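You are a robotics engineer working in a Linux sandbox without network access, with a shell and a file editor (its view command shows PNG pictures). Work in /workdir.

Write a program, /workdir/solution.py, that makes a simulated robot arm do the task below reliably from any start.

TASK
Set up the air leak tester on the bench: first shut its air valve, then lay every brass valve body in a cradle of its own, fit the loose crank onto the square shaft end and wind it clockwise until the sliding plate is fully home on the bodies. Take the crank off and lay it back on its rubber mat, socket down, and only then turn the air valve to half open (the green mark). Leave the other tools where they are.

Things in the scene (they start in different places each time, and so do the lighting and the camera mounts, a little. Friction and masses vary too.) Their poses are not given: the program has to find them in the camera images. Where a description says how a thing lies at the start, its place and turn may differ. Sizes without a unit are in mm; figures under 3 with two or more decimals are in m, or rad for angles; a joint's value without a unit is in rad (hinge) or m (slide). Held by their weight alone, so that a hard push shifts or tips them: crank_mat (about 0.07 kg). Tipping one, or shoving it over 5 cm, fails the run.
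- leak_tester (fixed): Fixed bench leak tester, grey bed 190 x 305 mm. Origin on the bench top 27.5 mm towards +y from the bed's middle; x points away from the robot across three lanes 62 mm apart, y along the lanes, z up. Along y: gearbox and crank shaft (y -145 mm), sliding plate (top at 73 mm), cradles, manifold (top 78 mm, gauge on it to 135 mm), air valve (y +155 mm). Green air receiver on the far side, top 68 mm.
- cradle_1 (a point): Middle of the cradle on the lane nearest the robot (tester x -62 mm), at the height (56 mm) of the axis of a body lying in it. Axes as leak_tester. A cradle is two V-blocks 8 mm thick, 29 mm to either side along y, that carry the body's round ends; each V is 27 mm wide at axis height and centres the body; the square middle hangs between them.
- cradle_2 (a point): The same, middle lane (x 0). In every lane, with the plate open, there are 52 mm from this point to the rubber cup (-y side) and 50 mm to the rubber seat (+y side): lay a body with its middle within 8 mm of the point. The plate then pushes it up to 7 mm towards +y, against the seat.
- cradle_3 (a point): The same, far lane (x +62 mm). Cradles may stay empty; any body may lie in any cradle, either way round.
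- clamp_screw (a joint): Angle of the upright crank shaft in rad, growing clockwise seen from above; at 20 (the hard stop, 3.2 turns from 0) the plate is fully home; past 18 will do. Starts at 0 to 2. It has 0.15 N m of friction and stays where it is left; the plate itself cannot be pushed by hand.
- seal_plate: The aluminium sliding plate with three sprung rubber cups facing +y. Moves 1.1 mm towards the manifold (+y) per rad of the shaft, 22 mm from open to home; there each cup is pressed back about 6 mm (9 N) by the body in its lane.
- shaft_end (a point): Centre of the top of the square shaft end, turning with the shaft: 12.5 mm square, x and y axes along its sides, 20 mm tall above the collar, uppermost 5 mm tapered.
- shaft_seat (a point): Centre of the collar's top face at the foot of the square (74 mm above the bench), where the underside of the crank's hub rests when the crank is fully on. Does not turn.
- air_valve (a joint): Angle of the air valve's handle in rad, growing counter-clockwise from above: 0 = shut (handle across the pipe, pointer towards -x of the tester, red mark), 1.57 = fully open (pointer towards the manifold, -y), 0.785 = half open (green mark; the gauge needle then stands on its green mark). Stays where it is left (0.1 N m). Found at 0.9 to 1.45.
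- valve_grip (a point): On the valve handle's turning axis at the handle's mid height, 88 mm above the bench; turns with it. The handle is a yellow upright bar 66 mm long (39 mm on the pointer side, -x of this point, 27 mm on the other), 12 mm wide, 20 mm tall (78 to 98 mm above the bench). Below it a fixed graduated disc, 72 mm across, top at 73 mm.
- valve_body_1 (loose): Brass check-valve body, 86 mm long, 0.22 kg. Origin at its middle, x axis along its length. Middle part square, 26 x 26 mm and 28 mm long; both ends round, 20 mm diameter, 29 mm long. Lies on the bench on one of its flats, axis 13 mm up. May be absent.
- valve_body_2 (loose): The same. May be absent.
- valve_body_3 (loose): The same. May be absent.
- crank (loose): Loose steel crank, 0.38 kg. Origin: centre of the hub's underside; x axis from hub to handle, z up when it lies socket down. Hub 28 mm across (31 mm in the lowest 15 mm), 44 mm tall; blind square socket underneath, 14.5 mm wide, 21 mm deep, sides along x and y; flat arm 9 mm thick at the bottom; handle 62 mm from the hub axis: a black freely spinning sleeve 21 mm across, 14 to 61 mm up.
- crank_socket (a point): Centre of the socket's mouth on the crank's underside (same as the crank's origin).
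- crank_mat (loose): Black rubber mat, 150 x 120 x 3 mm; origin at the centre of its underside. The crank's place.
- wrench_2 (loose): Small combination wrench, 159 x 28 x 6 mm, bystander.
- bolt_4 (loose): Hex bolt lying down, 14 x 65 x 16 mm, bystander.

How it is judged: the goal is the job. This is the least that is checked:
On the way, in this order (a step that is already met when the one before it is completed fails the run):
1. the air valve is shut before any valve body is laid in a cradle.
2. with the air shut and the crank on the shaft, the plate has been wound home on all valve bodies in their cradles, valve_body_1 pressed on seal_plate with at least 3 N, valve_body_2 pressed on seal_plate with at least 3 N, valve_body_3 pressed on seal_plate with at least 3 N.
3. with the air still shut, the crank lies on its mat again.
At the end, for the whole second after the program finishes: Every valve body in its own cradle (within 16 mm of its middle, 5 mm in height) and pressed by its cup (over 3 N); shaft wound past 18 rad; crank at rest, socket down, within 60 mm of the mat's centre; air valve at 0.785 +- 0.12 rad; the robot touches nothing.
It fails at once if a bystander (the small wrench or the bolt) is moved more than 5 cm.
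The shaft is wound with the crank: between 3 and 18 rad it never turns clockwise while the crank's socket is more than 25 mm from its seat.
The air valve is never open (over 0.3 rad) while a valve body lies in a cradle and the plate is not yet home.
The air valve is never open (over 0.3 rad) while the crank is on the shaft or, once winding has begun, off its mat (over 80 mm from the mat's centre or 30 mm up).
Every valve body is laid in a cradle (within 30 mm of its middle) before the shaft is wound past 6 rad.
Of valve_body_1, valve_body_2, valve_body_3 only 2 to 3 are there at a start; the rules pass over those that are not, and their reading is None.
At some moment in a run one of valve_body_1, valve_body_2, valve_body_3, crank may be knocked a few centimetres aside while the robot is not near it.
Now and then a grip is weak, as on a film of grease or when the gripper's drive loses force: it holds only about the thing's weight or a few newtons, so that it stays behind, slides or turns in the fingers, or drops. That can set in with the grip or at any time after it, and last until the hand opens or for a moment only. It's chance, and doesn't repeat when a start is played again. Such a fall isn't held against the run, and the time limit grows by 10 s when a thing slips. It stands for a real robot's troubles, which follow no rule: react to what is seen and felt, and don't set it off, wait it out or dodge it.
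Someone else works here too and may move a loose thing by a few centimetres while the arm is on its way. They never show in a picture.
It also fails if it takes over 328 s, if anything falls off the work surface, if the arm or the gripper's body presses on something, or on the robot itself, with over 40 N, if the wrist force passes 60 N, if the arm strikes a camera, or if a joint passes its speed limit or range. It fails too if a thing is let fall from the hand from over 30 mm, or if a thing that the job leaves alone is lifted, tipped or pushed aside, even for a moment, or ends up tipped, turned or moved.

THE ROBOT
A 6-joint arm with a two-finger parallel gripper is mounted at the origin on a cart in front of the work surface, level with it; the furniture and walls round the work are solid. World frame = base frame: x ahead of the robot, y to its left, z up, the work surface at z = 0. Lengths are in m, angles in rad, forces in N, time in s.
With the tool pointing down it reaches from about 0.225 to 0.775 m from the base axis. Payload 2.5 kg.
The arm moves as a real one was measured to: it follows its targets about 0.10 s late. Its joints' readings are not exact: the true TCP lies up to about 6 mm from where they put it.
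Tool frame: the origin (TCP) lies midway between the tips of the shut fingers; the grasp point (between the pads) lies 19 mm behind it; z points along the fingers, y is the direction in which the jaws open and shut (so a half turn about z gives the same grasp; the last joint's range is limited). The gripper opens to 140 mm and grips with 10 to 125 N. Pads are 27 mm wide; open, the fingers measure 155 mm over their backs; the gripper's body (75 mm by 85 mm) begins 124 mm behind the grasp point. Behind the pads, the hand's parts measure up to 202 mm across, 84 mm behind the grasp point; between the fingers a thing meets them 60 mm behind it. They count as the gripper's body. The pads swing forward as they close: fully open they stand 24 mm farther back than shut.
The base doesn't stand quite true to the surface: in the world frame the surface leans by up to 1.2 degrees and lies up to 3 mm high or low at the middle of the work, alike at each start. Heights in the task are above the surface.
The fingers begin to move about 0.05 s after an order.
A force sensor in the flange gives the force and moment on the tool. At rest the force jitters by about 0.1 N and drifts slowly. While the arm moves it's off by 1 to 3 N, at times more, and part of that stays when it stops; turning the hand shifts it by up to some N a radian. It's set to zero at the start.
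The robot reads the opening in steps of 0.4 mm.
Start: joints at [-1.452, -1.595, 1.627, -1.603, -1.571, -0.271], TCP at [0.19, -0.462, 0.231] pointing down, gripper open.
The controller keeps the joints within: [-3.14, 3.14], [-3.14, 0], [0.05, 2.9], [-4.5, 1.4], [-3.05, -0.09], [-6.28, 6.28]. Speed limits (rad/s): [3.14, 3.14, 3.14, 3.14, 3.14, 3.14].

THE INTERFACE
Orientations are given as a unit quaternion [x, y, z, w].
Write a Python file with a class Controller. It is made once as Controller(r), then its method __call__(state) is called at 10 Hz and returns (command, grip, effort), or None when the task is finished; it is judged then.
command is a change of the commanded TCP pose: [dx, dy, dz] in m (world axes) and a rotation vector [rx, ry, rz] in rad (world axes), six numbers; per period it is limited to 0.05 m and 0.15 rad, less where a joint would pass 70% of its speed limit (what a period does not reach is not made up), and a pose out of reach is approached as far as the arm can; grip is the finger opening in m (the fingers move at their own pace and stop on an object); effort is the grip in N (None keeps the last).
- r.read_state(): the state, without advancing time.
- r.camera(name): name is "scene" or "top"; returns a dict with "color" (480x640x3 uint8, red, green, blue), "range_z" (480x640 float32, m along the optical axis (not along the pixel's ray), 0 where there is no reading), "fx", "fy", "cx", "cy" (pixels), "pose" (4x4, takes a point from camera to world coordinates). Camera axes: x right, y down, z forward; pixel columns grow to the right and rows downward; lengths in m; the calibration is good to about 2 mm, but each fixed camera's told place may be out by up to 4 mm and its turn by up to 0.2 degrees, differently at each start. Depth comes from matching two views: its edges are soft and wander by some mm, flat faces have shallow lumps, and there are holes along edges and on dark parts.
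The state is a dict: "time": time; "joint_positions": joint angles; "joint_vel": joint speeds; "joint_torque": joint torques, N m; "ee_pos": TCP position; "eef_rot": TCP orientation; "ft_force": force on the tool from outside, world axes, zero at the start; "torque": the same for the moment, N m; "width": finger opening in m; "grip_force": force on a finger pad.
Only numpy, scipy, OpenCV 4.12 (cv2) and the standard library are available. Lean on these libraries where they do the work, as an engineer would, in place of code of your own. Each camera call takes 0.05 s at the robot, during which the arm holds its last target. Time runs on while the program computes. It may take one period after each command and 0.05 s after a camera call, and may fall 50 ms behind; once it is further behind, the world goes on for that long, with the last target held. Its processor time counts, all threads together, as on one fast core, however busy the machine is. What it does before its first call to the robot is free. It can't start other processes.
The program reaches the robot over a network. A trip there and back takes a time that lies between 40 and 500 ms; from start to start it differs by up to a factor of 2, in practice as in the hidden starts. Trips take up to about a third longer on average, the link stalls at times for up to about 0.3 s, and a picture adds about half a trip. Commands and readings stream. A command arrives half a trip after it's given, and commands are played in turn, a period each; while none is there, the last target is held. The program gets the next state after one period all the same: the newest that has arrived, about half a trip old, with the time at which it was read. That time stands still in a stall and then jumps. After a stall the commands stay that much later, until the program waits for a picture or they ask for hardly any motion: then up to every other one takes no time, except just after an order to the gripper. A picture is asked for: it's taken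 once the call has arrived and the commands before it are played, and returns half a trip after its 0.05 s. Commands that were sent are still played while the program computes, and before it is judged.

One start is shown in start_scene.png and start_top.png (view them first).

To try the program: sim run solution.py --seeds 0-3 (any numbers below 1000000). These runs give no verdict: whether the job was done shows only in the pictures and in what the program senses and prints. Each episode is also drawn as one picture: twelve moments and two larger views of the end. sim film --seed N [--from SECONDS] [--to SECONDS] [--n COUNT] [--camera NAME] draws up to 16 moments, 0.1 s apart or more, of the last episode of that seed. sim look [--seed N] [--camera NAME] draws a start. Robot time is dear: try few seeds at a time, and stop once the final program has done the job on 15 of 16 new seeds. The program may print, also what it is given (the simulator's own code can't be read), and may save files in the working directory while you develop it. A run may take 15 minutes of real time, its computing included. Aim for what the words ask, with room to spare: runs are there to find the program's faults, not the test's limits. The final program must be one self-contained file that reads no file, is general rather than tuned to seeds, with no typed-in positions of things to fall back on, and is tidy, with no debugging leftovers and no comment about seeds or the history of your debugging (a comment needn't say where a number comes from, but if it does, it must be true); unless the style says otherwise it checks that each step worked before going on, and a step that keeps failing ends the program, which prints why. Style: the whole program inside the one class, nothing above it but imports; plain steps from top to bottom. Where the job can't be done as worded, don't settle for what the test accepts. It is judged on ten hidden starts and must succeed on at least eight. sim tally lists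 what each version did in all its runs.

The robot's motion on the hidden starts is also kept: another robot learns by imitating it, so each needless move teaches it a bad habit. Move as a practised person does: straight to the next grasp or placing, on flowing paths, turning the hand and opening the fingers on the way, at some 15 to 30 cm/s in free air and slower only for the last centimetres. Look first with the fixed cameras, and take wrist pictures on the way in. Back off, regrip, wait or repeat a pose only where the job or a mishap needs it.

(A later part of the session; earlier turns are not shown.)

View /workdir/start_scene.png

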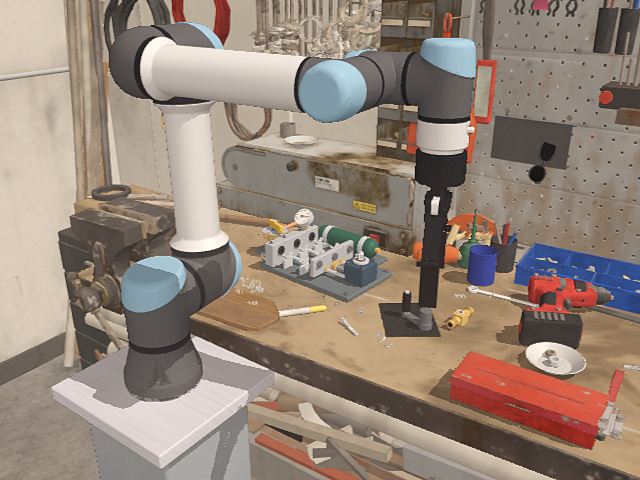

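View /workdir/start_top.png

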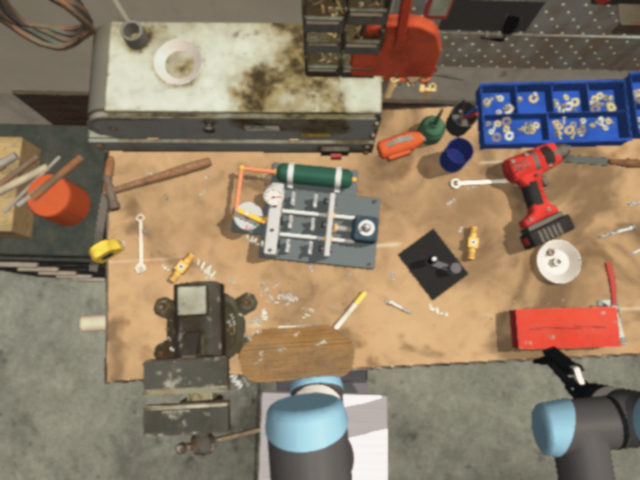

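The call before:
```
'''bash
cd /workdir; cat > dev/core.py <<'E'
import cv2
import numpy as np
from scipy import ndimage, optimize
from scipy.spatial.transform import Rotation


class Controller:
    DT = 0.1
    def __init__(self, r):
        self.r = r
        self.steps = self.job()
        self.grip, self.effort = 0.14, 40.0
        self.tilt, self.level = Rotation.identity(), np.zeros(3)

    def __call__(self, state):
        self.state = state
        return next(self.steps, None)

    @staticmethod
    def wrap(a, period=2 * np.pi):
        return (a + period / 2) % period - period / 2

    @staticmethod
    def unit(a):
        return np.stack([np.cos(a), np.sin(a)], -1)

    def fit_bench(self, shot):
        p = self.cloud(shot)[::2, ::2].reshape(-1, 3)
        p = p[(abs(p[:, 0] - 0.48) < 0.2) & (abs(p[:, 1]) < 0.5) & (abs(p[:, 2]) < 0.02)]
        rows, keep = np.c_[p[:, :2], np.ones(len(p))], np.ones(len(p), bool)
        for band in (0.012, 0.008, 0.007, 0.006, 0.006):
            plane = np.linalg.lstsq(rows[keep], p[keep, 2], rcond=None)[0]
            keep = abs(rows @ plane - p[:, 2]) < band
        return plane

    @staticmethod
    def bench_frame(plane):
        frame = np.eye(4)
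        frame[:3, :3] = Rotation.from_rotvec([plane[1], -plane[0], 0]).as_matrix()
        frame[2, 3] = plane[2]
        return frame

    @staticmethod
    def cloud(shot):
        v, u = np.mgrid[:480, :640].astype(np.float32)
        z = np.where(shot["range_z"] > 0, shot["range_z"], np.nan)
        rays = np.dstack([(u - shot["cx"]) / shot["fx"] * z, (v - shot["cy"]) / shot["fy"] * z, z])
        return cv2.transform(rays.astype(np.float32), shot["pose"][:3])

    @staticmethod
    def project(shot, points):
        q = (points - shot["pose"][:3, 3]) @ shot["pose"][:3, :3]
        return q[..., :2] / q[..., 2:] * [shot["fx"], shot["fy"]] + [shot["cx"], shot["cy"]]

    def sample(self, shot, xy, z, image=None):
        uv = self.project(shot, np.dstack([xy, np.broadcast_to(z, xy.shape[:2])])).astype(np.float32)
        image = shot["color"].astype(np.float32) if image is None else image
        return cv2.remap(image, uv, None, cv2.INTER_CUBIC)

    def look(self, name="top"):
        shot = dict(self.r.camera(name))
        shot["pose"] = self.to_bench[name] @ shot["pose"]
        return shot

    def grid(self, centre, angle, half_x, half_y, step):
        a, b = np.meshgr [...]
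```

```text
0 [0.7839 0.0208 0.0361 0.3004] (np.float64(1.1100000000000012), np.float32(0.43869364)) 0.2008194923400879
1 [0.8334 0.0206 0.0363 0.3   ] (np.float64(1.1200000000000014), np.float32(0.47302523)) 0.1424882411956787
2 [0.8686 0.021  0.0363 0.2999] (np.float64(1.3000000000000016), np.float32(0.4535905)) 0.111846923828125
3 [0.8328 0.0208 0.0361 0.3013] (np.float64(1.1300000000000012), np.float32(0.40483123)) 0.12001228332519531
4 [0.8583 0.021  0.0363 0.2998] (np.float64(1.1000000000000014), np.float32(0.44838908)) 0.11224079132080078
5 [0.8496 0.0209 0.0363 0.3   ] (np.float64(1.1000000000000014), np.float32(0.440613)) 0.11273765563964844
6 [0.8543 0.0205 0.036  0.3   ] (np.float64(1.2200000000000015), np.float32(0.43149742)) 0.12334728240966797
7 [0.8606 0.0204 0.0358 0.3002] (np.float64(1.3700000000000014), np.float32(0.4606589)) 0.11758303642272949
8 [0.8647 0.0211 0.0362 0.2999] (np.float64(1.1100000000000012), np.float32(0.42769378)) 0.12709975242614746
9 [0.8596 0.021  0.0364 0.2998] (np.float64(1.3800000000000017), np.float32(0.45269784)) 0.12267851829528809
10 [0.8574 0.0208 0.0361 0.3   ] (np.float64(0.9500000000000012), np.float32(0.4238247)) 0.12087130546569824
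11 [0.8593 0.0212 0.0357 0.2998] (np.float64(1.3900000000000015), np.float32(0.47014308)) 0.11945271492004395
12 [0.8625 0.0213 0.0365 0.3004] (np.float64(1.0100000000000011), np.float32(0.42076814)) 0.1276564598083496
13 [0.8533 0.0209 0.036  0.3008] (np.float64(1.4000000000000017), np.float32(0.4189068)) 0.11282491683959961
14 [0.8528 0.021  0.0359 0.299 ] (np.float64(1.1900000000000013), np.float32(0.46796218)) 0.11203265190124512
15 [0.8488 0.0206 0.0364 0.299 ] (np.float64(0.9700000000000012), np.float32(0.41434193)) 0.12098026275634766
16 [0.856  0.021  0.0365 0.2998] (np.float64(0.9000000000000011), np.float32(0.4505387)) 0.11723709106445312
17 [0.8555 0.0204 0.0358 0.2994] (np.float64(1.0900000000000012), np.float32(0.44940045)) 0.11472344398498535
18 [0.8555 0.0208 0.0365 0.3006] (np.float64(1.2100000000000013), np.float32(0.44891918)) 0.12233567237854004
19 [0.8568 0.0211 0.036  0.2994] (np.float64(1.2800000000000016), np.float32(0.4279564)) 0.12087655067443848
seed 3: ran (29.27 s, 0.06 s of it while the program computed)
  peaks (forces smoothed over 0.04 s; joint_speed as a share of its limit): {'wrist_N': 41.43, 'joint_speed': 0.31}; upsets: ['valve_body_1 was moved 25 mm at 3.6 s']
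  printed:
seed 3 drawn, picture: /workdir/pics/film_21_3.png
1 run
0.00 go T 189.0 -458.5 225.7 -1.19 P 186.9 -462.5 225.9 -1.18 F 0.0 0.0 0.0 M -0.008 0.001 0.006 w 139.9/45 g 0
0.59 go T 193.7 -449.7 225.3 -1.20 P 186.9 -462.5 226.0 -1.18 F -0.1 0.0 0.0 M -0.012 0.005 -0.004 w 139.9/45 g 0
0.69 go T 201.0 -435.9 224.6 -1.21 P 187.0 -462.3 225.9 -1.18 F -0.7 -0.9 0.1 M -0.121 0.086 -0.011 w 139.1/45 g 0
0.78 go T 211.0 -417.1 223.6 -1.23 P 188.2 -459.9 225.8 -1.18 F -0.6 -0.8 -1.1 M -0.113 0.011 -0.012 w 117.6/45 g 0
0.89 go T 223.2 -394.1 222.4 -1.26 P 192.1 -452.7 225.3 -1.19 F -0.7 -0.6 -0.9 M -0.152 0.026 -0.003 w 90.7/45 g 0
0.99 go T 235.8 -370.5 221.2 -1.29 P 198.4 -440.9 224.8 -1.21 F -0.4 -1.3 -0.7 M -0.133 0.054 -0.003 w 65.8/45 g 0
1.10 go T 248.3 -346.9 220.0 -1.31 P 208.3 -422.5 223.9 -1.23 F -0.2 -1.1 -0.7 M -0.109 0.055 0.000 w 45.4/45 g 0
1.20 go T 260.9 -323.2 218.8 -1.34 P 219.8 -401.0 222.8 -1.25 F -0.5 -1.1 -0.8 M -0.022 0.008 0.009 w 45.0/45 g 0
1.30 go T 273.4 -299.6 217.6 -1.37 P 232.2 -377.8 221.7 -1.28 F -0.3 -1.1 -0.4 M 0.004 -0.015 0.000 w 45.0/45 g 0
1.39 go T 286.0 -276.0 216.3 -1.40 P 243.8 -356.1 220.6 -1.30 F -0.8 -0.7 0.6 M -0.001 -0.020 0.000 w 45.0/45 g 0
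1.48 go T 298.5 -252.4 215.1 -1.42 P 255.3 -334.5 219.5 -1.33 F 0.7 -0.8 -1.1 M 0.005 -0.016 0.002 w 45.0/45 g 0
1.59 go T 311.1 -228.8 213.9 -1.45 P 268.9 -308.9 218.1 -1.36 F -0.7 -2.0 0.9 M 0.003 -0.020 -0.007 w 45.0/45 g 0
1.68 go T 323.6 -205.2 212.7 -1.48 P 280.4 -287.3 217.0 -1.38 F 1.2 -0.6 0.3 M -0.009 -0.009 -0.004 w 45.0/45 g 0
1.79 go T 336.2 -181.6 211.5 -1.50 P 294.0 -261.7 215.7 -1.41 F 0.7 -1.8 0.1 M -0.001 0.001 -0.001 w 45.0/45 g 0
1.89 go T 348.7 -157.9 210.3 -1.53 P 306.5 -238.1 214.4 -1.44 F 0.5 -1.5 -1.9 M -0.013 0.005 0.026 w 45.0/45 g 0
1.99 go T 361.3 -134.3 209.0 -1.56 P 319.1 -214.5 213.2 -1.47 F -0.0 -0.2 -0.3 M -0.003 -0.006 0.005 w 45.0/45 g 0
2.08 go T 373.8 -110.7 207.8 -1.58 P 330.6 -192.9 212.1 -1.49 F -1.0 -0.5 0.2 M -0.000 -0.006 -0.008 w 45.0/45 g 0
2.19 go T 386.4 -87.1 206.6 -1.61 P 344.2 -167.3 210.8 -1.52 F -0.2 -0.5 -1.4 M 0.007 0.001 0.012 w 45.0/45 g 0
2.27 go T 398.9 -63.5 205.4 -1.64 P 354.6 -147.7 209.8 -1.54 F 1.2 -0.5 -0.7 M -0.008 -0.022 -0.010 w 45.0/45 g 0
2.38 go T 411.4 -39.9 204.2 -1.67 P 368.2 -122.1 208.5 -1.57 F -0.6 -0.4 0.8 M -0.009 -0.002 0.010 w 45.0/45 g 0
2.50 go T 424.0 -16.3 203.0 -1.69 P 382.8 -94.6 207.1 -1.60 F -0.1 -1.9 -0.4 M -0.009 0.001 0.007 w 45.0/45 g 0
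2.59 go T 436.5 7.4 201.8 -1.72 P 394.3 -73.0 205.9 -1.63 F 0.8 -1.4 -1.9 M -0.004 0.003 -0.003 w 45.0/45 g 0
2.69 go T 449.1 31.0 200.5 -1.75 P 406.8 -49.4 204.7 -1.66 F 1.0 -1.3 -1.4 M -0.002 0.001 0.007 w 45.0/45 g 0
2.78 go T 461.6 54.6 199.3 -1.77 P 418.3 -27.7 203.7 -1.68 F 0.1 -2.2 -0.4 M -0.015 -0.001 0.001 w 45.0/45 g 0
2.88 go T 474.2 78.2 198.1 -1.80 P 430.9 -4.1 202.4 -1.71 F -0.1 -1.7 -0.8 M -0.017 -0.003 -0.010 w 45.0/45 g 0
2.99 go T 486.7 101.8 196.9 -1.83 P 444.4 21.4 201.1 -1.74 F -0.1 -1.3 -0.5 M -0.009 -0.005 0.007 w 45.0/45 g 0
3.08 go T 499.3 125.4 195.7 -1.86 P 454.9 41.1 200.2 -1.76 F -1.6 -2.3 -0.0 M -0.026 -0.007 0.006 w 45.0/45 g 0
3.20 go T 511.8 149.0 194.5 -1.88 P 470.6 70.6 198.6 -1.79 F 0.0 -1.6 -0.4 M -0.011 0.003 0.009 w 45.0/45 g 0
3.30 go T 524.4 172.7 193.2 -1.91 P 483.1 94.3 197.4 -1.82 F 0.7 -1.8 -0.6 M -0.017 0.006 0.010 w 45.0/45 g 0
3.39 go T 536.9 196.3 191.9 -1.94 P 494.6 115.9 196.3 -1.85 F -0.5 -2.6 -0.5 M -0.026 -0.013 0.025 w 45.0/45 g 0
3.49 go T 548.8 218.6 183.9 -1.96 P 507.2 139.5 195.1 -1.87 F -0.0 -1.9 0.1 M -0.028 0.005 0.005 w 45.0/45 g 0
3.58 go T 556.3 232.7 162.4 -1.98 P 518.6 161.2 194.0 -1.90 F -0.8 -1.4 -0.2 M -0.021 0.015 0.011 w 45.0/45 g 0
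3.69 go T 557.8 235.5 135.9 -1.98 P 532.3 186.8 192.5 -1.93 F 0.7 -1.0 1.0 M 0.014 -0.014 0.005 w 45.0/45 g 0
3.79 go T 557.8 235.5 114.0 -1.98 P 544.5 209.4 186.7 -1.95 F 1.3 0.6 1.7 M 0.139 -0.077 0.015 w 45.0/45 g 0
3.88 go T 557.8 235.5 97.9 -1.98 P 553.0 225.4 172.1 -1.97 F 1.0 0.7 1.4 M 0.208 -0.130 -0.010 w 45.0/45 g 0
3.99 go T 557.8 235.5 87.7 -1.98 P 557.2 233.9 146.0 -1.98 F 1.5 -1.1 0.1 M 0.099 -0.082 0.005 w 45.0/45 g 0
4.09 go T 557.8 235.5 83.0 -1.98 P 557.7 235.4 122.6 -1.98 F 0.5 -1.2 -0.3 M -0.010 -0.015 0.008 w 45.0/45 g 0
4.19 go T 557.8 235.5 83.0 -1.98 P 557.7 235.5 104.4 -1.98 F 0.9 -0.9 -1.3 M -0.025 -0.014 0.013 w 45.0/45 g 0
4.29 go T 557.8 235.5 83.0 -1.98 P 557.6 235.5 91.9 -1.98 F 1.1 -1.4 -0.5 M -0.034 -0.013 0.018 w 45.0/45 g 0
4.39 go T 557.8 235.5 83.0 -1.98 P 557.6 235.5 85.0 -1.98 F 0.1 -1.6 -0.6 M -0.030 -0.011 -0.007 w 45.0/45 g 0
4.48 go T 557.8 235.5 83.0 -1.98 P 557.6 235.5 83.1 -1.98 F 0.3 -1.2 0.2 M -0.026 0.001 0.000 w 45.0/45 g 0
4.59 go T 557.8 235.5 83.0 -1.98 P 557.7 235.5 83.0 -1.98 F 0.4 -1.5 0.5 M -0.030 0.007 0.008 w 45.0/45 g 0
4.69 go T 557.8 235.5 83.0 -1.98 P 557.8 235.5 83.0 -1.98 F 0.3 -1.2 0.4 M -0.038 -0.011 0.004 w 45.0/45 g 0
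4.80 go T 557.8 235.5 83.0 -1.98 P 557.8 235.5 83.0 -1.98 F 0.1 -1.5 0.3 M -0.043 -0.005 -0.002 w 45.0/45 g 0
4.89 go T 557.8 235.5 83.0 -1.98 P 557.8 235.5 83.0 -1.98 F 0.5 -1.3 0.2 M -0.029 -0.019 -0.003 w 45.0/45 g 0
4.99 close T 557.8 235.5 83.0 -1.98 P 557.8 235.5 83.0 -1.98 F -0.0 -1.3 0.3 M -0.042 -0.001 0.008 w 45.0/36 g 0
5.61 close T 557.8 235.5 83.0 -1.98 P 557.8 235.5 83.0 -1.98 F 0.2 -1.3 0.3 M -0.034 0.002 0.003 w 45.0/36 g 0
5.70 close T 557.8 235.5 83.0 -1.98 P 557.8 235.5 83.0 -1.98 F 0.2 -1.3 0.2 M -0.035 -0.001 0.004 w 44.2/34 g 0
5.81 close T 557.8 235.5 83.0 -1.98 P 557.8 235.5 83.0 -1.98 F 0.2 -1.4 0.4 M -0.030 -0.005 0.005 w 35.9/34 g 0
5.91 close T 557.8 235.5 83.0 -1.98 P 557.8 235.5 83.0 -1.98 F 0.3 -1.3 0.3 M -0.019 -0.017 0.012 w 35.2/32 g 0
6.01 close T 557.8 235.5 83.0 -1.98 P 557.8 235.5 83.0 -1.98 F 0.2 -1.3 0.2 M -0.037 -0.003 0.021 w 34.0/32 g 0
6.11 close T 557.8 235.5 83.0 -1.98 P 557.8 235.5 83.0 -1.98 F 0.2 -1.3 0.4 M -0.036 -0.003 0.011 w 33.3/30 g 0
6.21 close T 557.8 235.5 83.0 -1.98 P 557.8 235.5 83.0 -1.98 F 0.2 -1.5 0.4 M -0.019 0.002 0.004 w 32.1/30 g 0
6.31 close T 557.8 235.5 83.0 -1.98 P 557.8 235.5 83.0 -1.98 F 0.2 -1.3 0.4 M -0.023 -0.013 0.010 w 31.0/28 g 0
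6.41 close T 557.8 235.5 83.0 -1.98 P 557.8 235.5 83.0 -1.98 F 0.5 -1.2 0.3 M -0.030 -0.006 0.006 w 29.9/28 g 0
6.51 close T 557.8 235.5 83.0 -1.98 P 557.8 235.5 83.0 -1.98 F 0.4 -1.3 0.5 M -0.019 -0.004 0.010 w 29.1/26 g 0
6.62 close T 557.8 235.5 83.0 -1.98 P 557.8 235.5 83.0 -1.98 F 0.3 -1.3 0.4 M -0.035 0.006 0.003 w 28.0/26 g 0
6.72 close T 557.8 235.5 83.0 -1.98 P 557.8 235.5 83.0 -1.98 F 0.1 -1.3 0.2 M -0.026 0.004 0.017 w 26.5/24 g 0
6.80 close T 557.8 235.5 83.0 -1.98 P 557.8 235.5 83.0 -1.98 F 0.2 -1.6 0.4 M -0.029 0.005 0.005 w 26.1/24 g 0
6.90 close T 557.8 235.5 83.0 -1.98 P 557.8 235.5 83.0 -1.98 F 0.3 -1.4 0.2 M -0.021 -0.004 0.007 w 26.1/22 g 0
7.01 close T 557.8 235.5 83.0 -1.98 P 557.8 235.5 83.0 -1.98 F 0.2 -1.3 0.2 M -0.023 -0.009 0.004 w 23.8/22 g 0
7.11 close T 557.8 235.5 83.0 -1.98 P 557.8 235.5 83.0 -1.98 F 0.2 -1.3 0.3 M -0.022 -0.002 -0.004 w 23.8/20 g 0
7.21 close T 557.8 235.5 83.0 -1.98 P 557.6 235.6 83.0 -1.98 F -1.6 -0.7 1.5 M 0.133 0.675 0.037 w 21.9/20 g 1
7.31 close T 557.8 235.5 83.0 -1.98 P 557.6 235.6 83.0 -1.98 F -1.5 -1.0 1.3 M 0.138 0.641 0.037 w 21.9/18 g 1
7.41 close T 557.8 235.5 83.0 -1.98 P 557.1 235.9 83.0 -1.98 F -6.6 0.1 4.8 M 0.500 2.427 0.119 w 20.0/18 g 4
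7.51 close T 557.8 235.5 83.0 -1.98 P 557.1 235.9 83.0 -1.98 F -6.7 -0.2 4.7 M 0.478 2.414 0.102 w 20.0/16 g 4
7.61 close T 557.8 235.5 83.0 -1.98 P 556.6 236.2 83.1 -1.98 F -10.9 1.1 8.4 M 0.944 4.009 0.121 w 18.1/16 g 6
7.71 close T 557.8 235.5 83.0 -1.98 P 556.6 236.2 83.0 -1.98 F -11.0 1.0 8.5 M 0.918 3.980 0.102 w 18.1/14 g 6
7.81 close T 557.8 235.5 83.0 -1.98 P 556.1 236.5 83.1 -1.98 F -17.1 2.2 12.5 M 1.239 6.027 0.111 w 16.3/14 g 9
7.91 close T 557.8 235.5 83.0 -1.98 P 556.1 236.5 83.1 -1.98 F -16.7 2.1 12.4 M 1.221 5.999 0.109 w 16.3/12 g 9
8.00 close T 557.8 235.5 83.0 -1.98 P 555.5 236.8 83.1 -1.98 F -22.7 3.4 16.6 M 1.590 8.024 0.103 w 14.4/12 g 12
8.11 close T 557.8 235.5 83.0 -1.98 P 555.5 236.8 83.1 -1.98 F -22.4 3.2 16.5 M 1.561 7.969 0.105 w 14.4/10 g 12
8.20 close T 557.8 235.5 83.0 -1.98 P 554.9 237.0 83.1 -1.98 F -28.2 4.1 20.2 M 1.919 9.987 0.085 w 12.5/10 g 15
8.31 close T 557.8 235.5 83.0 -1.98 P 554.9 237.1 83.1 -1.98 F -28.3 4.0 20.1 M 1.891 9.960 0.106 w 12.5/8 g 15
8.39 close T 557.8 235.5 83.0 -1.98 P 554.5 237.2 83.1 -1.98 F -32.3 4.6 23.3 M 2.126 11.369 0.097 w 11.0/8 g 20
8.51 close T 557.8 235.5 83.0 -1.98 P 554.5 237.3 83.1 -1.98 F -32.3 4.4 23.2 M 2.120 11.361 0.119 w 11.0/6 g 20
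8.60 close T 557.8 235.5 83.0 -1.98 P 554.5 237.3 83.1 -1.98 F -32.3 4.7 23.2 M 2.124 11.340 0.110 w 11.0/6 g 20
8.71 close T 557.8 235.5 83.0 -1.98 P 554.5 237.3 83.1 -1.98 F -32.2 4.6 23.1 M 2.119 11.361 0.106 w 11.0/0 g 20
8.80 close T 557.8 235.5 83.0 -1.98 P 554.5 237.3 83.1 -1.98 F -32.3 4.8 23.3 M 2.112 11.352 0.107 w 11.0/0 g 20
8.89 close T 557.8 235.5 83.0 -1.98 P 554.5 237.3 83.1 -1.98 F -32.2 4.8 23.1 M 2.123 11.351 0.116 w 11.0/0 g 20
9.01 close T 557.8 235.5 83.0 -1.98 P 554.5 237.3 83.1 -1.98 F -32.3 4.7 23.1 M 2.134 11.363 0.116 w 11.0/0 g 20
9.11 close T 557.8 235.5 83.0 -1.98 P 554.5 237.3 83.1 -1.98 F -32.4 5.0 23.2 M 2.122 11.357 0.111 w 11.0/0 g 20
9.21 null T 557.3 235.7 83.0 -1.98 P 554.5 237.3 83.1 -1.98 F -32.3 4.6 23.4 M 2.121 11.361 0.123 w 11.0/0 g 20
9.31 null T 556.9 235.9 83.0 -1.98 P 554.5 237.3 83.1 -1.98 F -32.4 4.8 23.2 M 2.120 11.359 0.103 w 11.0/0 g 20
9.41 null T 556.4 236.1 83.0 -1.98 P 554.5 237.3 83.1 -1.98 F -32.2 5.0 23.1 M 2.123 11.338 0.116 w 11.0/0 g 20
9.51 null T 555.9 236.3 83.0 -1.98 P 554.4 237.3 83.1 -1.98 F -29.8 4.4 21.7 M 1.966 10.551 0.136 w 11.0/0 g 20
9.62 null T 555.5 236.5 83.0 -1.98 P 554.3 237.4 83.2 -1.98 F -26.4 3.6 19.4 M 1.762 9.331 0.117 w 11.0/0 g 19
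9.72 null T 555.0 236.7 83.0 -1.98 P 554.2 237.4 83.2 -1.98 F -23.1 3.2 17.4 M 1.575 8.216 0.118 w 11.0/0 g 19
9.82 null T 554.6 236.9 83.0 -1.98 P 554.0 237.4 83.2 -1.98 F -19.6 2.7 15.1 M 1.403 7.087 0.133 w 11.0/0 g 19
9.90 null T 554.1 237.1 83.0 -1.98 P 553.9 237.5 83.2 -1.98 F -17.2 2.2 13.5 M 1.261 6.147 0.111 w 11.0/0 g 19
10.02 null T 553.7 237.3 83.0 -1.98 P 553.8 237.5 83.2 -1.98 F -13.2 1.9 10.9 M 1.045 4.842 0.122 w 11.0/0 g 19
10.11 null T 553.4 237.4 83.0 -1.98 P 553.7 237.6 83.2 -1.98 F -10.3 1.4 8.7 M 0.885 3.813 0.104 w 11.0/0 g 19
10.19 null T 553.2 237.5 83.0 -1.98 P 553.6 237.6 83.2 -1.98 F -7.6 0.9 7.2 M 0.733 2.881 0.106 w 11.0/0 g 19
10.31 null T 553.1 237.5 83.0 -1.98 P 553.5 237.6 83.2 -1.98 F -4.3 -0.0 4.9 M 0.559 1.688 0.111 w 11.0/0 g 19
10.41 null T 553.0 237.6 83.0 -1.98 P 553.4 237.7 83.2 -1.98 F -1.8 -0.2 3.3 M 0.429 0.920 0.117 w 11.0/0 g 19
10.51 null T 553.0 237.6 83.0 -1.98 P 553.3 237.7 83.2 -1.98 F -0.2 -0.5 2.3 M 0.360 0.306 0.107 w 11.0/0 g 19
10.61 null T 553.0 237.6 83.0 -1.98 P 553.3 237.7 83.2 -1.98 F 1.1 -0.5 1.5 M 0.287 -0.085 0.104 w 11.0/0 g 19
10.71 null T 553.0 237.6 83.0 -1.98 P 553.2 237.7 83.2 -1.98 F 1.5 -0.6 1.4 M 0.257 -0.309 0.104 w 11.0/0 g 19
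10.79 null T 553.0 237.6 83.0 -1.98 P 553.2 237.7 83.2 -1.98 F 1.7 -0.4 1.0 M 0.265 -0.368 0.112 w 11.0/0 g 19
10.90 null T 553.1 237.5 83.0 -1.98 P 553.2 237.7 83.2 -1.98 F 1.9 -0.8 0.9 M 0.247 -0.367 0.114 w 11.0/0 g 19
11.00 null T 553.1 237.5 83.0 -1.98 P 553.2 237.7 83.2 -1.98 F 1.9 -0.6 1.2 M 0.251 -0.336 0.118 w 11.0/0 g 19
11.08 null T 553.1 237.5 83.0 -1.98 P 553.2 237.7 83.2 -1.98 F 1.8 -0.5 1.1 M 0.266 -0.295 0.120 w 11.0/0 g 19
11.21 wig T 553.5 237.4 83.0 -1.98 P 553.3 237.7 83.2 -1.98 F 1.5 -0.6 1.4 M 0.236 -0.207 0.099 w 11.0/0 g 19
11.31 wig T 553.5 237.4 83.0 -1.98 P 553.3 237.7 83.2 -1.98 F 1.2 -0.7 1.5 M 0.204 -0.141 0.110 w 11.0/0 g 19
11.41 wig T 553.5 237.4 83.0 -1.98 P 553.3 237.6 83.2 -1.98 F 1.0 -0.6 1.7 M 0.204 -0.079 0.108 w 11.0/0 g 19
11.51 wig T 553.9 237.2 83.0 -1.98 P 553.4 237.6 83.2 -1.98 F -1.1 -0.4 2.9 M 0.289 0.569 0.108 w 11.0/0 g 20
11.61 wig T 553.9 237.2 83.0 -1.98 P 553.4 237.6 83.2 -1.98 F -1.8 -0.3 3.5 M 0.325 0.830 0.104 w 11.0/0 g 20
11.71 wig T 553.9 237.2 83.0 -1.98 P 553.4 237.6 83.2 -1.98 F -1.9 -0.1 3.5 M 0.320 0.844 0.095 w 11.0/0 g 20
11.81 wig T 554.2 237.0 83.0 -1.98 P 553.5 237.6 83.2 -1.98 F -3.8 0.0 4.5 M 0.434 1.474 0.102 w 11.0/0 g 20
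11.91 wig T 554.2 237.0 83.0 -1.98 P 553.5 237.6 83.2 -1.98 F -4.3 -0.0 5.0 M 0.446 1.725 0.087 w 11.0/0 g 20
12.01 wig T 554.2 237.0 83.0 -1.98 P 553.5 237.6 83.2 -1.98 F -4.5 -0.1 5.0 M 0.456 1.735 0.080 w 11.0/0 g 20
12.11 wig T 554.6 236.9 83.0 -1.98 P 553.6 237.5 83.2 -1.98 F -6.3 0.4 6.6 M 0.584 2.370 0.088 w 11.0/0 g 20
12.19 wig T 554.6 236.9 83.0 -1.98 P 553.6 237.5 83.2 -1.98 F -6.9 0.5 6.9 M 0.610 2.616 0.068 w 11.0/0 g 20
< truncated lines 139-153 >
...237.6 83.2 -1.98 F -4.6 0.4 4.9 M 0.598 1.777 0.078 w 11.0/0 g 20
13.81 wig T 553.5 237.4 83.0 -1.98 P 553.5 237.6 83.2 -1.98 F -4.7 0.4 5.0 M 0.590 1.775 0.088 w 11.0/0 g 20
13.91 wig T 553.1 237.5 83.0 -1.98 P 553.4 237.7 83.2 -1.98 F -2.7 0.3 3.6 M 0.464 1.152 0.079 w 11.0/0 g 20
14.00 wig T 553.1 237.5 83.0 -1.98 P 553.4 237.7 83.2 -1.98 F -2.2 0.1 3.4 M 0.442 0.908 0.095 w 11.0/0 g 20
14.10 wig T 553.1 237.5 83.0 -1.98 P 553.4 237.7 83.2 -1.98 F -2.1 0.2 3.4 M 0.453 0.894 0.094 w 11.0/0 g 20
14.21 wig T 552.8 237.7 83.0 -1.98 P 553.3 237.7 83.2 -1.98 F -0.2 -0.3 2.0 M 0.327 0.242 0.107 w 11.0/0 g 20
14.31 wig T 552.8 237.7 83.0 -1.98 P 553.3 237.7 83.2 -1.98 F 0.8 -0.2 1.4 M 0.314 -0.013 0.105 w 11.0/0 g 20
14.40 wig T 552.8 237.7 83.0 -1.98 P 553.3 237.7 83.2 -1.98 F 0.8 -0.4 1.4 M 0.311 -0.025 0.106 w 11.0/0 g 20
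14.51 wig T 552.4 237.8 83.0 -1.98 P 553.2 237.7 83.2 -1.98 F 2.6 -0.3 0.1 M 0.204 -0.667 0.111 w 11.0/0 g 20
14.62 wig T 552.4 237.8 83.0 -1.98 P 553.2 237.8 83.2 -1.98 F 3.4 -0.5 -0.2 M 0.162 -0.915 0.108 w 11.0/0 g 20
14.71 wig T 552.4 237.8 83.0 -1.98 P 553.2 237.7 83.2 -1.98 F 3.2 -0.5 -0.3 M 0.171 -0.927 0.104 w 11.0/0 g 20
14.81 wig T 552.0 238.0 83.0 -1.98 P 553.1 237.8 83.3 -1.98 F 5.1 -1.1 -1.4 M 0.052 -1.563 0.111 w 11.0/0 g 20
14.91 wig T 552.0 238.0 83.0 -1.98 P 553.1 237.8 83.2 -1.98 F 5.9 -1.0 -1.9 M 0.024 -1.835 0.108 w 11.0/0 g 20
15.02 wig T 552.0 238.0 83.0 -1.98 P 553.1 237.8 83.2 -1.98 F 5.9 -1.2 -2.0 M 0.026 -1.860 0.109 w 11.0/0 g 20
15.09 wig T 551.7 238.2 83.0 -1.98 P 553.0 237.8 83.3 -1.98 F 7.5 -1.4 -3.0 M -0.071 -2.344 0.108 w 11.0/0 g 19
15.21 wig T 551.7 238.2 83.0 -1.98 P 553.0 237.8 83.3 -1.98 F 8.5 -1.5 -3.7 M -0.119 -2.732 0.112 w 11.0/0 g 19
15.31 wig T 551.7 238.2 83.0 -1.98 P 553.0 237.8 83.3 -1.98 F 8.6 -1.5 -3.7 M -0.109 -2.746 0.100 w 11.0/0 g 19
15.41 wig T 551.3 238.3 83.0 -1.98 P 552.9 237.8 83.2 -1.98 F 10.5 -2.0 -4.9 M -0.227 -3.376 0.104 w 11.0/0 g 19
15.51 wig T 551.3 238.3 83.0 -1.98 P 552.9 237.8 83.3 -1.98 F 11.4 -2.1 -5.5 M -0.251 -3.632 0.113 w 11.0/0 g 19
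15.62 wig T 551.3 238.3 83.0 -1.98 P 552.9 237.8 83.3 -1.98 F 11.5 -2.1 -5.3 M -0.253 -3.661 0.116 w 11.0/0 g 19
15.71 wig T 551.7 238.2 83.0 -1.98 P 552.8 237.9 83.3 -1.98 F 13.5 -2.6 -6.8 M -0.372 -4.293 0.126 w 11.0/0 g 19
15.81 wig T 551.7 238.2 83.0 -1.98 P 552.8 237.9 83.3 -1.98 F 14.2 -2.6 -7.1 M -0.394 -4.530 0.119 w 11.0/0 g 19
15.91 wig T 551.7 238.2 83.0 -1.98 P 552.8 237.9 83.3 -1.98 F 14.5 -2.4 -7.2 M -0.381 -4.545 0.117 w 11.0/0 g 19
16.01 wig T 552.0 238.0 83.0 -1.98 P 552.9 237.8 83.3 -1.98 F 12.7 -2.4 -5.8 M -0.395 -3.944 0.115 w 11.0/0 g 20
16.11 wig T 552.0 238.0 83.0 -1.98 P 552.9 237.8 83.2 -1.98 F 11.7 -2.6 -5.5 M -0.380 -3.689 0.107 w 11.0/0 g 20
16.20 wig T 552.0 238.0 83.0 -1.98 P 552.9 237.8 83.3 -1.98 F 11.7 -2.6 -5.4 M -0.379 -3.685 0.109 w 11.0/0 g 20
16.31 wig T 552.4 237.8 83.0 -1.98 P 553.0 237.8 83.3 -1.98 F 9.9 -2.1 -4.0 M -0.283 -3.042 0.083 w 11.0/0 g 20
16.41 wig T 552.4 237.8 83.0 -1.98 P 553.0 237.7 83.3 -1.98 F 9.0 -2.3 -3.5 M -0.247 -2.793 0.087 w 11.0/0 g 20
16.51 wig T 552.4 237.8 83.0 -1.98 P 553.0 237.7 83.3 -1.98 F 9.1 -2.3 -3.8 M -0.250 -2.783 0.100 w 11.0/0 g 20
16.61 wig T 552.8 237.7 83.0 -1.98 P 553.1 237.7 83.3 -1.98 F 7.2 -1.6 -2.3 M -0.145 -2.138 0.078 w 11.0/0 g 20
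16.70 wig T 552.8 237.7 83.0 -1.98 P 553.1 237.7 83.2 -1.98 F 6.3 -1.7 -1.7 M -0.119 -1.893 0.084 w 11.0/0 g 20
16.80 wig T 552.8 237.7 83.0 -1.98 P 553.1 237.7 83.2 -1.98 F 6.3 -1.7 -2.1 M -0.125 -1.868 0.071 w 11.0/0 g 20
16.91 wig T 553.1 237.5 83.0 -1.98 P 553.2 237.7 83.2 -1.98 F 4.5 -1.2 -0.5 M -0.015 -1.216 0.065 w 11.0/0 g 20
17.01 wig T 553.1 237.5 83.0 -1.98 P 553.2 237.7 83.3 -1.98 F 3.4 -1.2 0.3 M 0.035 -0.983 0.063 w 11.0/0 g 20
17.10 wig T 553.1 237.5 83.0 -1.98 P 553.2 237.7 83.2 -1.98 F 3.5 -1.3 -0.1 M 0.022 -0.968 0.058 w 11.0/0 g 20
17.21 wig T 553.1 237.5 83.0 -1.98 P 553.3 237.6 83.2 -1.98 F 1.8 -1.0 1.3 M 0.128 -0.323 0.057 w 11.0/40 g 20
17.31 wig T 553.1 237.5 83.0 -1.98 P 553.3 237.6 83.2 -1.98 F 1.1 -0.5 1.9 M 0.180 -0.073 0.053 w 11.0/40 g 20
17.41 wig T 553.1 237.5 83.0 -1.98 P 553.3 237.6 83.2 -1.98 F 0.9 -0.7 1.9 M 0.170 -0.070 0.050 w 11.0/40 g 20
17.51 wig T 553.1 237.5 83.0 -1.98 P 553.1 237.5 83.0 -1.98 F 0.8 -1.5 -0.5 M -0.027 -0.015 0.012 w 29.1/40 g 0
17.61 wig T 553.1 237.5 83.0 -1.98 P 553.1 237.5 83.0 -1.98 F 0.9 -1.4 -0.4 M -0.037 -0.022 0.010 w 40.1/40 g 0
17.71 go2 T 553.3 237.5 86.1 -1.98 P 553.1 237.5 83.0 -1.98 F 0.8 -1.3 -0.6 M -0.020 -0.012 0.011 w 40.1/40 g 0
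17.81 go2 T 553.6 237.3 94.1 -1.98 P 553.1 237.5 83.0 -1.98 F 0.8 -1.2 -0.7 M -0.042 -0.002 0.009 w 40.1/40 g 0
17.91 go2 T 554.2 237.1 107.3 -1.98 P 553.1 237.5 83.0 -1.98 F 0.6 -1.3 -0.8 M -0.043 -0.025 0.011 w 40.1/40 g 0
18.01 go2 T 555.0 236.7 125.5 -1.98 P 553.1 237.5 84.5 -1.98 F 0.7 -1.5 -1.1 M -0.014 -0.028 0.022 w 40.1/40 g 0
18.11 go2 T 555.9 236.3 147.5 -1.98 P 553.3 237.4 89.8 -1.98 F 0.1 -2.0 -1.7 M -0.039 -0.017 0.001 w 40.1/40 g 0
18.21 go2 T 556.7 236.0 165.7 -1.98 P 553.8 237.2 100.2 -1.98 F 1.2 -1.7 -1.0 M -0.023 -0.021 0.019 w 40.1/40 g 0
18.31 go2 T 557.3 235.7 178.9 -1.98 P 554.5 236.9 115.5 -1.98 F 0.7 -0.5 -0.6 M -0.032 -0.016 0.021 w 40.1/40 g 0
18.41 go2 T 557.6 235.6 186.9 -1.98 P 555.5 236.5 135.4 -1.98 F -0.2 -1.1 -0.5 M -0.034 -0.006 0.011 w 40.1/40 g 0
18.51 go2 T 557.8 235.5 190.0 -1.98 P 556.5 236.2 155.4 -1.98 F 1.7 -1.4 0.6 M -0.038 -0.031 0.010 w 40.1/40 g 0
18.61 go2 T 557.9 231.6 190.0 -1.98 P 557.2 235.9 171.3 -1.98 F 1.3 -0.8 -0.3 M -0.012 -0.014 -0.007 w 40.1/0 g 0
18.72 go2 T 558.2 222.2 190.0 -1.98 P 557.6 235.7 182.9 -1.98 F 0.3 -1.3 -0.3 M -0.036 -0.013 0.013 w 40.1/0 g 0
18.80 go2 T 558.6 207.2 190.0 -1.98 P 557.8 235.6 187.8 -1.98 F 0.6 -1.1 -0.5 M -0.014 -0.018 0.005 w 40.1/0 g 0
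18.91 go2 T 559.2 186.6 190.0 -1.98 P 557.9 233.5 189.9 -1.98 F 1.0 -0.4 -0.3 M 0.068 -0.012 0.009 w 21.9/0 g 0
19.01 go2 T 560.0 160.7 190.0 -1.98 P 558.0 227.1 189.9 -1.98 F 0.3 -0.2 -0.4 M 0.082 0.002 0.009 w 0.4/0 g 0
19.11 go2 T 560.8 133.7 190.0 -1.98 P 558.4 215.2 190.0 -1.98 F 0.2 0.0 -0.4 M 0.086 -0.008 0.003 w 0.0/0 g 0
19.21 go2 T 561.6 106.6 190.0 -1.98 P 559.0 197.7 190.0 -1.98 F 1.3 -0.1 -0.3 M 0.090 -0.010 0.008 w 0.0/0 g 0
19.31 go2 T 562.4 79.5 190.0 -1.98 P 559.7 174.8 190.0 -1.98 F 0.9 -1.1 -1.1 M 0.019 0.001 0.003 w 0.0/0 g 0
19.41 go2 T 563.1 52.4 190.0 -1.98 P 560.6 148.6 190.0 -1.98 F 0.7 -1.5 -0.4 M 0.001 -0.008 0.003 w 0.0/0 g 0
19.49 go2 T 563.9 25.3 190.0 -1.98 P 561.3 126.1 190.0 -1.98 F 1.3 -1.3 -0.4 M -0.027 -0.018 0.000 w 0.0/0 g 0
19.60 go2 T 564.7 -1.7 190.0 -1.98 P 562.1 96.8 190.0 -1.98 F 0.7 -1.0 -0.0 M -0.010 -0.012 0.007 w 0.0/0 g 0
19.71 go2 T 565.5 -28.8 189.2 -1.98 P 563.0 67.5 190.0 -1.98 F 0.7 -1.4 -0.5 M -0.026 -0.016 0.001 w 0.0/0 g 0
19.81 go2 T 566.3 -53.6 179.4 -1.98 P 563.8 40.4 190.0 -1.98 F 2.5 -2.4 0.7 M 0.003 -0.025 0.010 w 0.0/0 g 0
19.92 go2 T 566.6 -65.2 156.9 -1.98 P 564.6 11.1 190.0 -1.98 F -1.2 -1.6 0.2 M -0.014 -0.003 -0.004 w 0.0/0 g 0
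20.01 go2 T 566.6 -65.7 136.3 -1.98 P 565.4 -13.7 189.6 -1.98 F -0.1 -0.6 0.3 M -0.044 -0.000 0.017 w 0.0/0 g 0
20.11 go2 T 566.6 -65.7 121.3 -1.98 P 566.3 -39.6 184.4 -1.98 F 0.5 -2.9 -0.1 M -0.162 -0.015 0.011 w 0.0/0 g 0
20.21 go2 T 566.6 -65.7 111.9 -1.98 P 567.0 -58.1 168.7 -1.98 F 0.0 -2.4 0.3 M -0.238 -0.017 0.001 w 0.0/0 g 0
20.31 go2 T 566.6 -65.7 108.0 -1.98 P 566.8 -64.8 147.7 -1.98 F -0.7 -1.5 -1.0 M -0.120 -0.036 0.000 w 0.0/0 g 0
20.41 go2 T 566.6 -65.7 108.0 -1.98 P 566.6 -65.7 129.9 -1.98 F 0.2 -1.9 -0.9 M -0.037 -0.017 -0.018 w 0.0/0 g 0
20.51 go2 T 566.6 -65.7 108.0 -1.98 P 566.5 -65.7 117.4 -1.98 F -0.1 -1.5 0.6 M -0.032 -0.030 0.002 w 0.0/0 g 0
20.60 go2 T 566.6 -65.7 108.0 -1.98 P 566.4 -65.6 110.8 -1.98 F 0.5 -1.4 -0.2 M -0.031 -0.010 0.013 w 0.0/0 g 0
20.72 go2 T 566.6 -65.7 108.0 -1.98 P 566.5 -65.7 108.1 -1.98 F -0.0 -1.4 0.0 M -0.009 -0.015 0.005 w 0.0/0 g 0
20.81 go2 T 566.6 -65.7 108.0 -1.98 P 566.6 -65.7 108.0 -1.98 F 0.5 -1.3 0.1 M -0.030 -0.009 0.011 w 0.0/0 g 0
20.90 go2 T 566.6 -65.7 108.0 -1.98 P 566.6 -65.7 108.0 -1.98 F 0.4 -1.5 -0.0 M -0.036 -0.008 0.008 w 0.0/0 g 0
21.00 go2 T 566.6 -65.7 108.0 -1.98 P 566.6 -65.7 108.0 -1.98 F 0.4 -1.2 0.3 M -0.000 -0.013 0.016 w 0.0/0 g 0
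21.11 go2 T 566.6 -65.7 108.0 -1.98 P 566.6 -65.7 108.0 -1.98 F 0.3 -1.3 0.2 M -0.028 -0.018 0.008 w 0.0/0 g 0
21.22 press T 566.6 -65.7 107.5 -1.98 P 566.6 -65.7 108.0 -1.98 F 0.4 -1.4 0.2 M -0.022 -0.021 0.020 w 0.0/0 g 0
21.86 press T 566.6 -65.7 107.0 -1.98 P 566.6 -65.7 108.0 -1.98 F 0.4 -1.3 0.0 M -0.031 -0.021 0.000 w 0.0/0 g 0
21.96 press T 566.6 -65.7 106.5 -1.98 P 566.6 -65.7 108.0 -1.98 F 0.2 -1.4 0.0 M -0.030 -0.021 0.019 w 0.0/0 g 0
22.07 press T 566.6 -65.7 106.0 -1.98 P 566.6 -65.7 107.6 -1.98 F 0.5 -1.1 -0.0 M -0.011 -0.017 0.004 w 0.0/0 g 0
22.16 press T 566.6 -65.7 105.5 -1.98 P 566.6 -65.7 107.2 -1.98 F 0.4 -1.5 -0.3 M -0.030 -0.015 0.011 w 0.0/0 g 0
22.26 press T 566.6 -65.7 105.0 -1.98 P 566.6 -65.7 106.7 -1.98 F 0.4 -1.2 0.3 M -0.032 -0.023 0.008 w 0.0/0 g 0
22.36 press T 566.6 -65.7 104.5 -1.98 P 566.6 -65.7 106.1 -1.98 F 0.2 -1.1 0.4 M -0.023 -0.012 0.012 w 0.0/0 g 0
22.46 press T 566.6 -65.7 104.0 -1.98 P 566.6 -65.7 105.7 -1.98 F 0.1 -0.8 0.3 M -0.009 -0.016 -0.004 w 0.0/0 g 0
22.56 press T 566.6 -65.7 103.5 -1.98 P 566.6 -65.7 105.2 -1.98 F 0.5 -1.3 0.3 M -0.019 -0.009 0.000 w 0.0/0 g 0
22.66 press T 566.6 -65.7 103.0 -1.98 P 566.6 -65.7 104.6 -1.98 F 0.5 -1.3 0.2 M -0.026 -0.015 0.016 w 0.0/0 g 0
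22.76 press T 566.6 -65.7 102.5 -1.98 P 566.6 -65.7 104.1 -1.98 F 0.8 -1.1 0.3 M -0.022 -0.007 0.010 w 0.0/0 g 0
22.86 press T 566.6 -65.7 102.0 -1.98 P 566.6 -65.7 103.7 -1.98 F 0.8 -1.2 -0.1 M -0.013 -0.018 0.007 w 0.0/0 g 0
22.96 press T 566.6 -65.7 101.5 -1.98 P 566.6 -65.7 103.2 -1.98 F 0.7 -1.3 0.4 M -0.007 -0.017 0.016 w 0.0/0 g 0
23.05 press T 566.6 -65.7 101.0 -1.98 P 566.6 -65.7 102.7 -1.98 F 0.8 -1.4 0.1 M -0.024 -0.019 0.015 w 0.0/0 g 0
23.17 press T 566.6 -65.7 100.5 -1.98 P 566.6 -65.7 102.1 -1.98 F 0.7 -1.1 -0.0 M -0.013 -0.007 0.010 w 0.0/0 g 0
23.26 press T 566.6 -65.7 100.0 -1.98 P 566.6 -65.7 101.7 -1.98 F 0.8 -1.1 0.3 M -0.023 -0.025 0.004 w 0.0/0 g 0
23.36 press T 566.6 -65.7 99.5 -1.98 P 566.6 -65.7 101.2 -1.98 F 1.1 -1.4 0.2 M -0.028 -0.005 0.001 w 0.0/0 g 0
23.44 press T 566.6 -65.7 99.0 -1.98 P 566.6 -65.7 100.8 -1.98 F 0.9 -1.2 0.0 M -0.021 -0.023 0.014 w 0.0/0 g 0
23.55 press T 566.6 -65.7 98.5 -1.98 P 566.6 -65.7 100.2 -1.98 F 1.0 -1.1 0.1 M -0.020 -0.009 0.019 w 0.0/0 g 0
23.66 press T 566.6 -65.7 98.0 -1.98 P 566.6 -65.7 99.7 -1.98 F 0.9 -1.3 0.2 M -0.005 -0.016 0.008 w 0.0/0 g 0
23.74 press T 566.6 -65.7 97.5 -1.98 P 566.6 -65.7 99.3 -1.98 F 0.5 -0.9 0.1 M -0.021 -0.010 0.003 w 0.0/0 g 0
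23.87 press T 566.6 -65.7 97.0 -1.98 P 566.6 -65.7 98.7 -1.98 F 0.6 -1.0 0.4 M -0.024 -0.026 0.013 w 0.0/0 g 0
23.97 press T 566.6 -65.7 96.5 -1.98 P 566.6 -65.7 98.2 -1.98 F 0.6 -1.2 0.3 M -0.022 -0.020 0.008 w 0.0/0 g 0
24.06 press T 566.6 -65.7 96.0 -1.98 P 566.6 -65.7 97.7 -1.98 F 0.6 -1.1 0.1 M -0.020 -0.010 0.010 w 0.0/0 g 0
24.16 press T 566.6 -65.7 95.5 -1.98 P 566.6 -65.7 97.2 -1.98 F 0.5 -1.4 -0.1 M -0.018 -0.010 0.007 w 0.0/0 g 0
24.26 press T 566.6 -65.7 95.0 -1.98 P 566.6 -65.7 96.7 -1.98 F 0.4 -1.1 0.2 M -0.015 -0.014 0.005 w 0.0/0 g 0
24.36 press T 566.6 -65.7 94.5 -1.98 P 566.6 -65.7 96.2 -1.98 F 0.3 -1.2 0.0 M -0.015 -0.012 0.012 w 0.0/0 g 0
24.46 press T 566.6 -65.7 94.0 -1.98 P 566.6 -65.7 95.7 -1.98 F 0.4 -1.0 0.2 M -0.021 -0.021 0.001 w 0.0/0 g 0
24.56 press T 566.6 -65.7 93.5 -1.98 P 566.6 -65.7 95.2 -1.98 F 0.6 -1.1 0.2 M -0.013 0.001 0.005 w 0.0/0 g 0
24.66 press T 566.6 -65.7 93.0 -1.98 P 566.6 -65.7 94.7 -1.98 F 0.3 -1.1 0.3 M -0.036 -0.016 0.017 w 0.0/0 g 0
24.76 press T 566.6 -65.7 92.5 -1.98 P 566.6 -65.7 94.2 -1.98 F 0.3 -1.6 0.2 M -0.020 -0.032 0.010 w 0.0/0 g 0
24.86 press T 566.6 -65.7 92.0 -1.98 P 566.6 -65.7 93.7 -1.98 F 0.5 -1.1 -0.2 M -0.026 -0.014 0.018 w 0.0/0 g 0
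24.96 press T 566.6 -65.7 91.5 -1.98 P 566.6 -65.7 93.2 -1.98 F 0.4 -1.3 0.2 M -0.020 -0.009 0.007 w 0.0/0 g 0
25.05 press T 566.6 -65.7 91.0 -1.98 P 566.6 -65.7 92.7 -1.98 F 0.5 -0.7 0.1 M -0.021 -0.031 0.010 w 0.0/0 g 0
25.16 press T 566.6 -65.7 90.5 -1.98 P 566.6 -65.7 92.2 -1.98 F 0.4 -1.0 -0.1 M -0.032 -0.018 0.018 w 0.0/0 g 0
25.26 press T 566.6 -65.7 90.0 -1.98 P 566.6 -65.7 91.7 -1.98 F 0.6 -1.4 -0.0 M -0.025 -0.016 -0.004 w 0.0/0 g 0
25.36 press T 566.6 -65.7 89.5 -1.98 P 566.6 -65.7 91.2 -1.98 F 0.8 -1.2 0.1 M -0.031 -0.017 0.015 w 0.0/0 g 0
25.45 press T 566.6 -65.7 89.0 -1.98 P 566.6 -65.7 90.8 -1.98 F -0.4 -0.8 4.1 M 0.094 0.339 0.011 w 0.0/0 g 2
25.56 press T 566.6 -65.7 88.5 -1.98 P 566.8 -65.7 90.7 -1.98 F -2.6 -0.2 9.8 M 0.332 1.149 0.014 w 0.0/0 g 5
25.66 press T 566.6 -65.7 88.5 -1.98 P 566.8 -65.8 90.5 -1.98 F -4.7 0.4 15.4 M 0.530 1.891 0.029 w 0.0/0 g 8
25.76 press T 566.6 -65.7 88.5 -1.98 P 566.9 -65.8 90.4 -1.98 F -7.2 1.0 21.2 M 0.780 2.664 0.031 w 0.0/0 g 10
25.86 press T 566.6 -65.7 88.5 -1.98 P 567.0 -65.8 90.3 -1.98 F -8.9 1.3 26.2 M 0.982 3.410 0.023 w 0.0/0 g 13
25.96 press T 566.6 -65.7 88.5 -1.98 P 567.0 -65.8 90.3 -1.98 F -9.7 1.2 26.5 M 1.017 3.533 0.030 w 0.0/0 g 13
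26.06 press T 566.6 -65.7 88.5 -1.98 P 567.0 -65.8 90.3 -1.98 F -9.4 1.2 26.3 M 0.996 3.537 0.038 w 0.0/0 g 13
26.17 press T 566.6 -65.7 88.5 -1.98 P 567.0 -65.8 90.3 -1.98 F -9.4 1.6 26.6 M 1.012 3.538 0.027 w 0.0/0 g 13
26.26 press T 566.6 -65.7 88.5 -1.98 P 567.0 -65.8 90.3 -1.98 F -9.4 1.6 26.7 M 1.015 3.527 0.046 w 0.0/0 g 13
26.36 press T 566.6 -65.7 88.5 -1.98 P 567.0 -65.8 90.3 -1.98 F -9.5 1.5 26.3 M 1.010 3.525 0.033 w 0.0/0 g 13
26.45 up T 566.6 -65.7 91.0 -1.98 P 567.0 -65.8 90.3 -1.98 F -9.4 1.6 26.5 M 1.004 3.512 0.018 w 0.0/0 g 13
26.82 up T 566.6 -65.7 97.9 -1.98 P 567.0 -65.8 90.3 -1.98 F -9.5 1.3 26.4 M 0.999 3.537 0.046 w 0.0/0 g 13
26.93 up T 566.6 -65.7 109.2 -1.98 P 566.9 -65.8 90.3 -1.98 F -8.4 1.4 23.0 M 0.898 3.184 0.036 w 0.0/0 g 11
27.02 up T 566.6 -65.7 120.6 -1.98 P 566.6 -65.7 91.2 -1.98 F 0.7 -1.5 -1.5 M -0.024 -0.041 0.011 w 0.0/0 g 0
27.12 up T 566.6 -65.7 127.5 -1.98 P 566.5 -65.6 96.1 -1.98 F 0.4 -1.3 -1.6 M -0.014 -0.027 0.006 w 0.0/0 g 0
27.22 up T 566.6 -65.7 130.0 -1.98 P 566.5 -65.6 104.9 -1.98 F 0.3 -1.1 -1.5 M -0.011 -0.016 0.022 w 0.0/0 g 0
27.32 up T 566.6 -65.7 130.0 -1.98 P 566.7 -65.7 116.0 -1.98 F -0.0 -1.0 -0.3 M -0.024 -0.009 0.019 w 0.0/0 g 0
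27.43 up T 566.6 -65.7 130.0 -1.98 P 566.8 -65.7 125.1 -1.98 F 0.4 -1.3 -0.5 M -0.015 -0.007 0.003 w 0.0/0 g 0
27.52 up T 566.6 -65.7 130.0 -1.98 P 566.7 -65.7 129.1 -1.98 F 0.3 -1.4 -1.0 M -0.022 -0.007 0.020 w 0.0/0 g 0
27.62 up T 566.6 -65.7 130.0 -1.98 P 566.7 -65.7 130.0 -1.98 F 0.7 -1.2 -1.2 M -0.017 -0.006 0.012 w 0.0/0 g 0
27.72 up T 566.6 -65.7 130.0 -1.98 P 566.6 -65.7 130.0 -1.98 F 0.6 -1.7 -1.0 M -0.018 -0.021 -0.001 w 0.0/0 g 0
27.82 up T 566.6 -65.7 130.0 -1.98 P 566.6 -65.7 130.0 -1.98 F 0.6 -1.5 -1.2 M -0.019 -0.024 0.003 w 0.0/0 g 0
```

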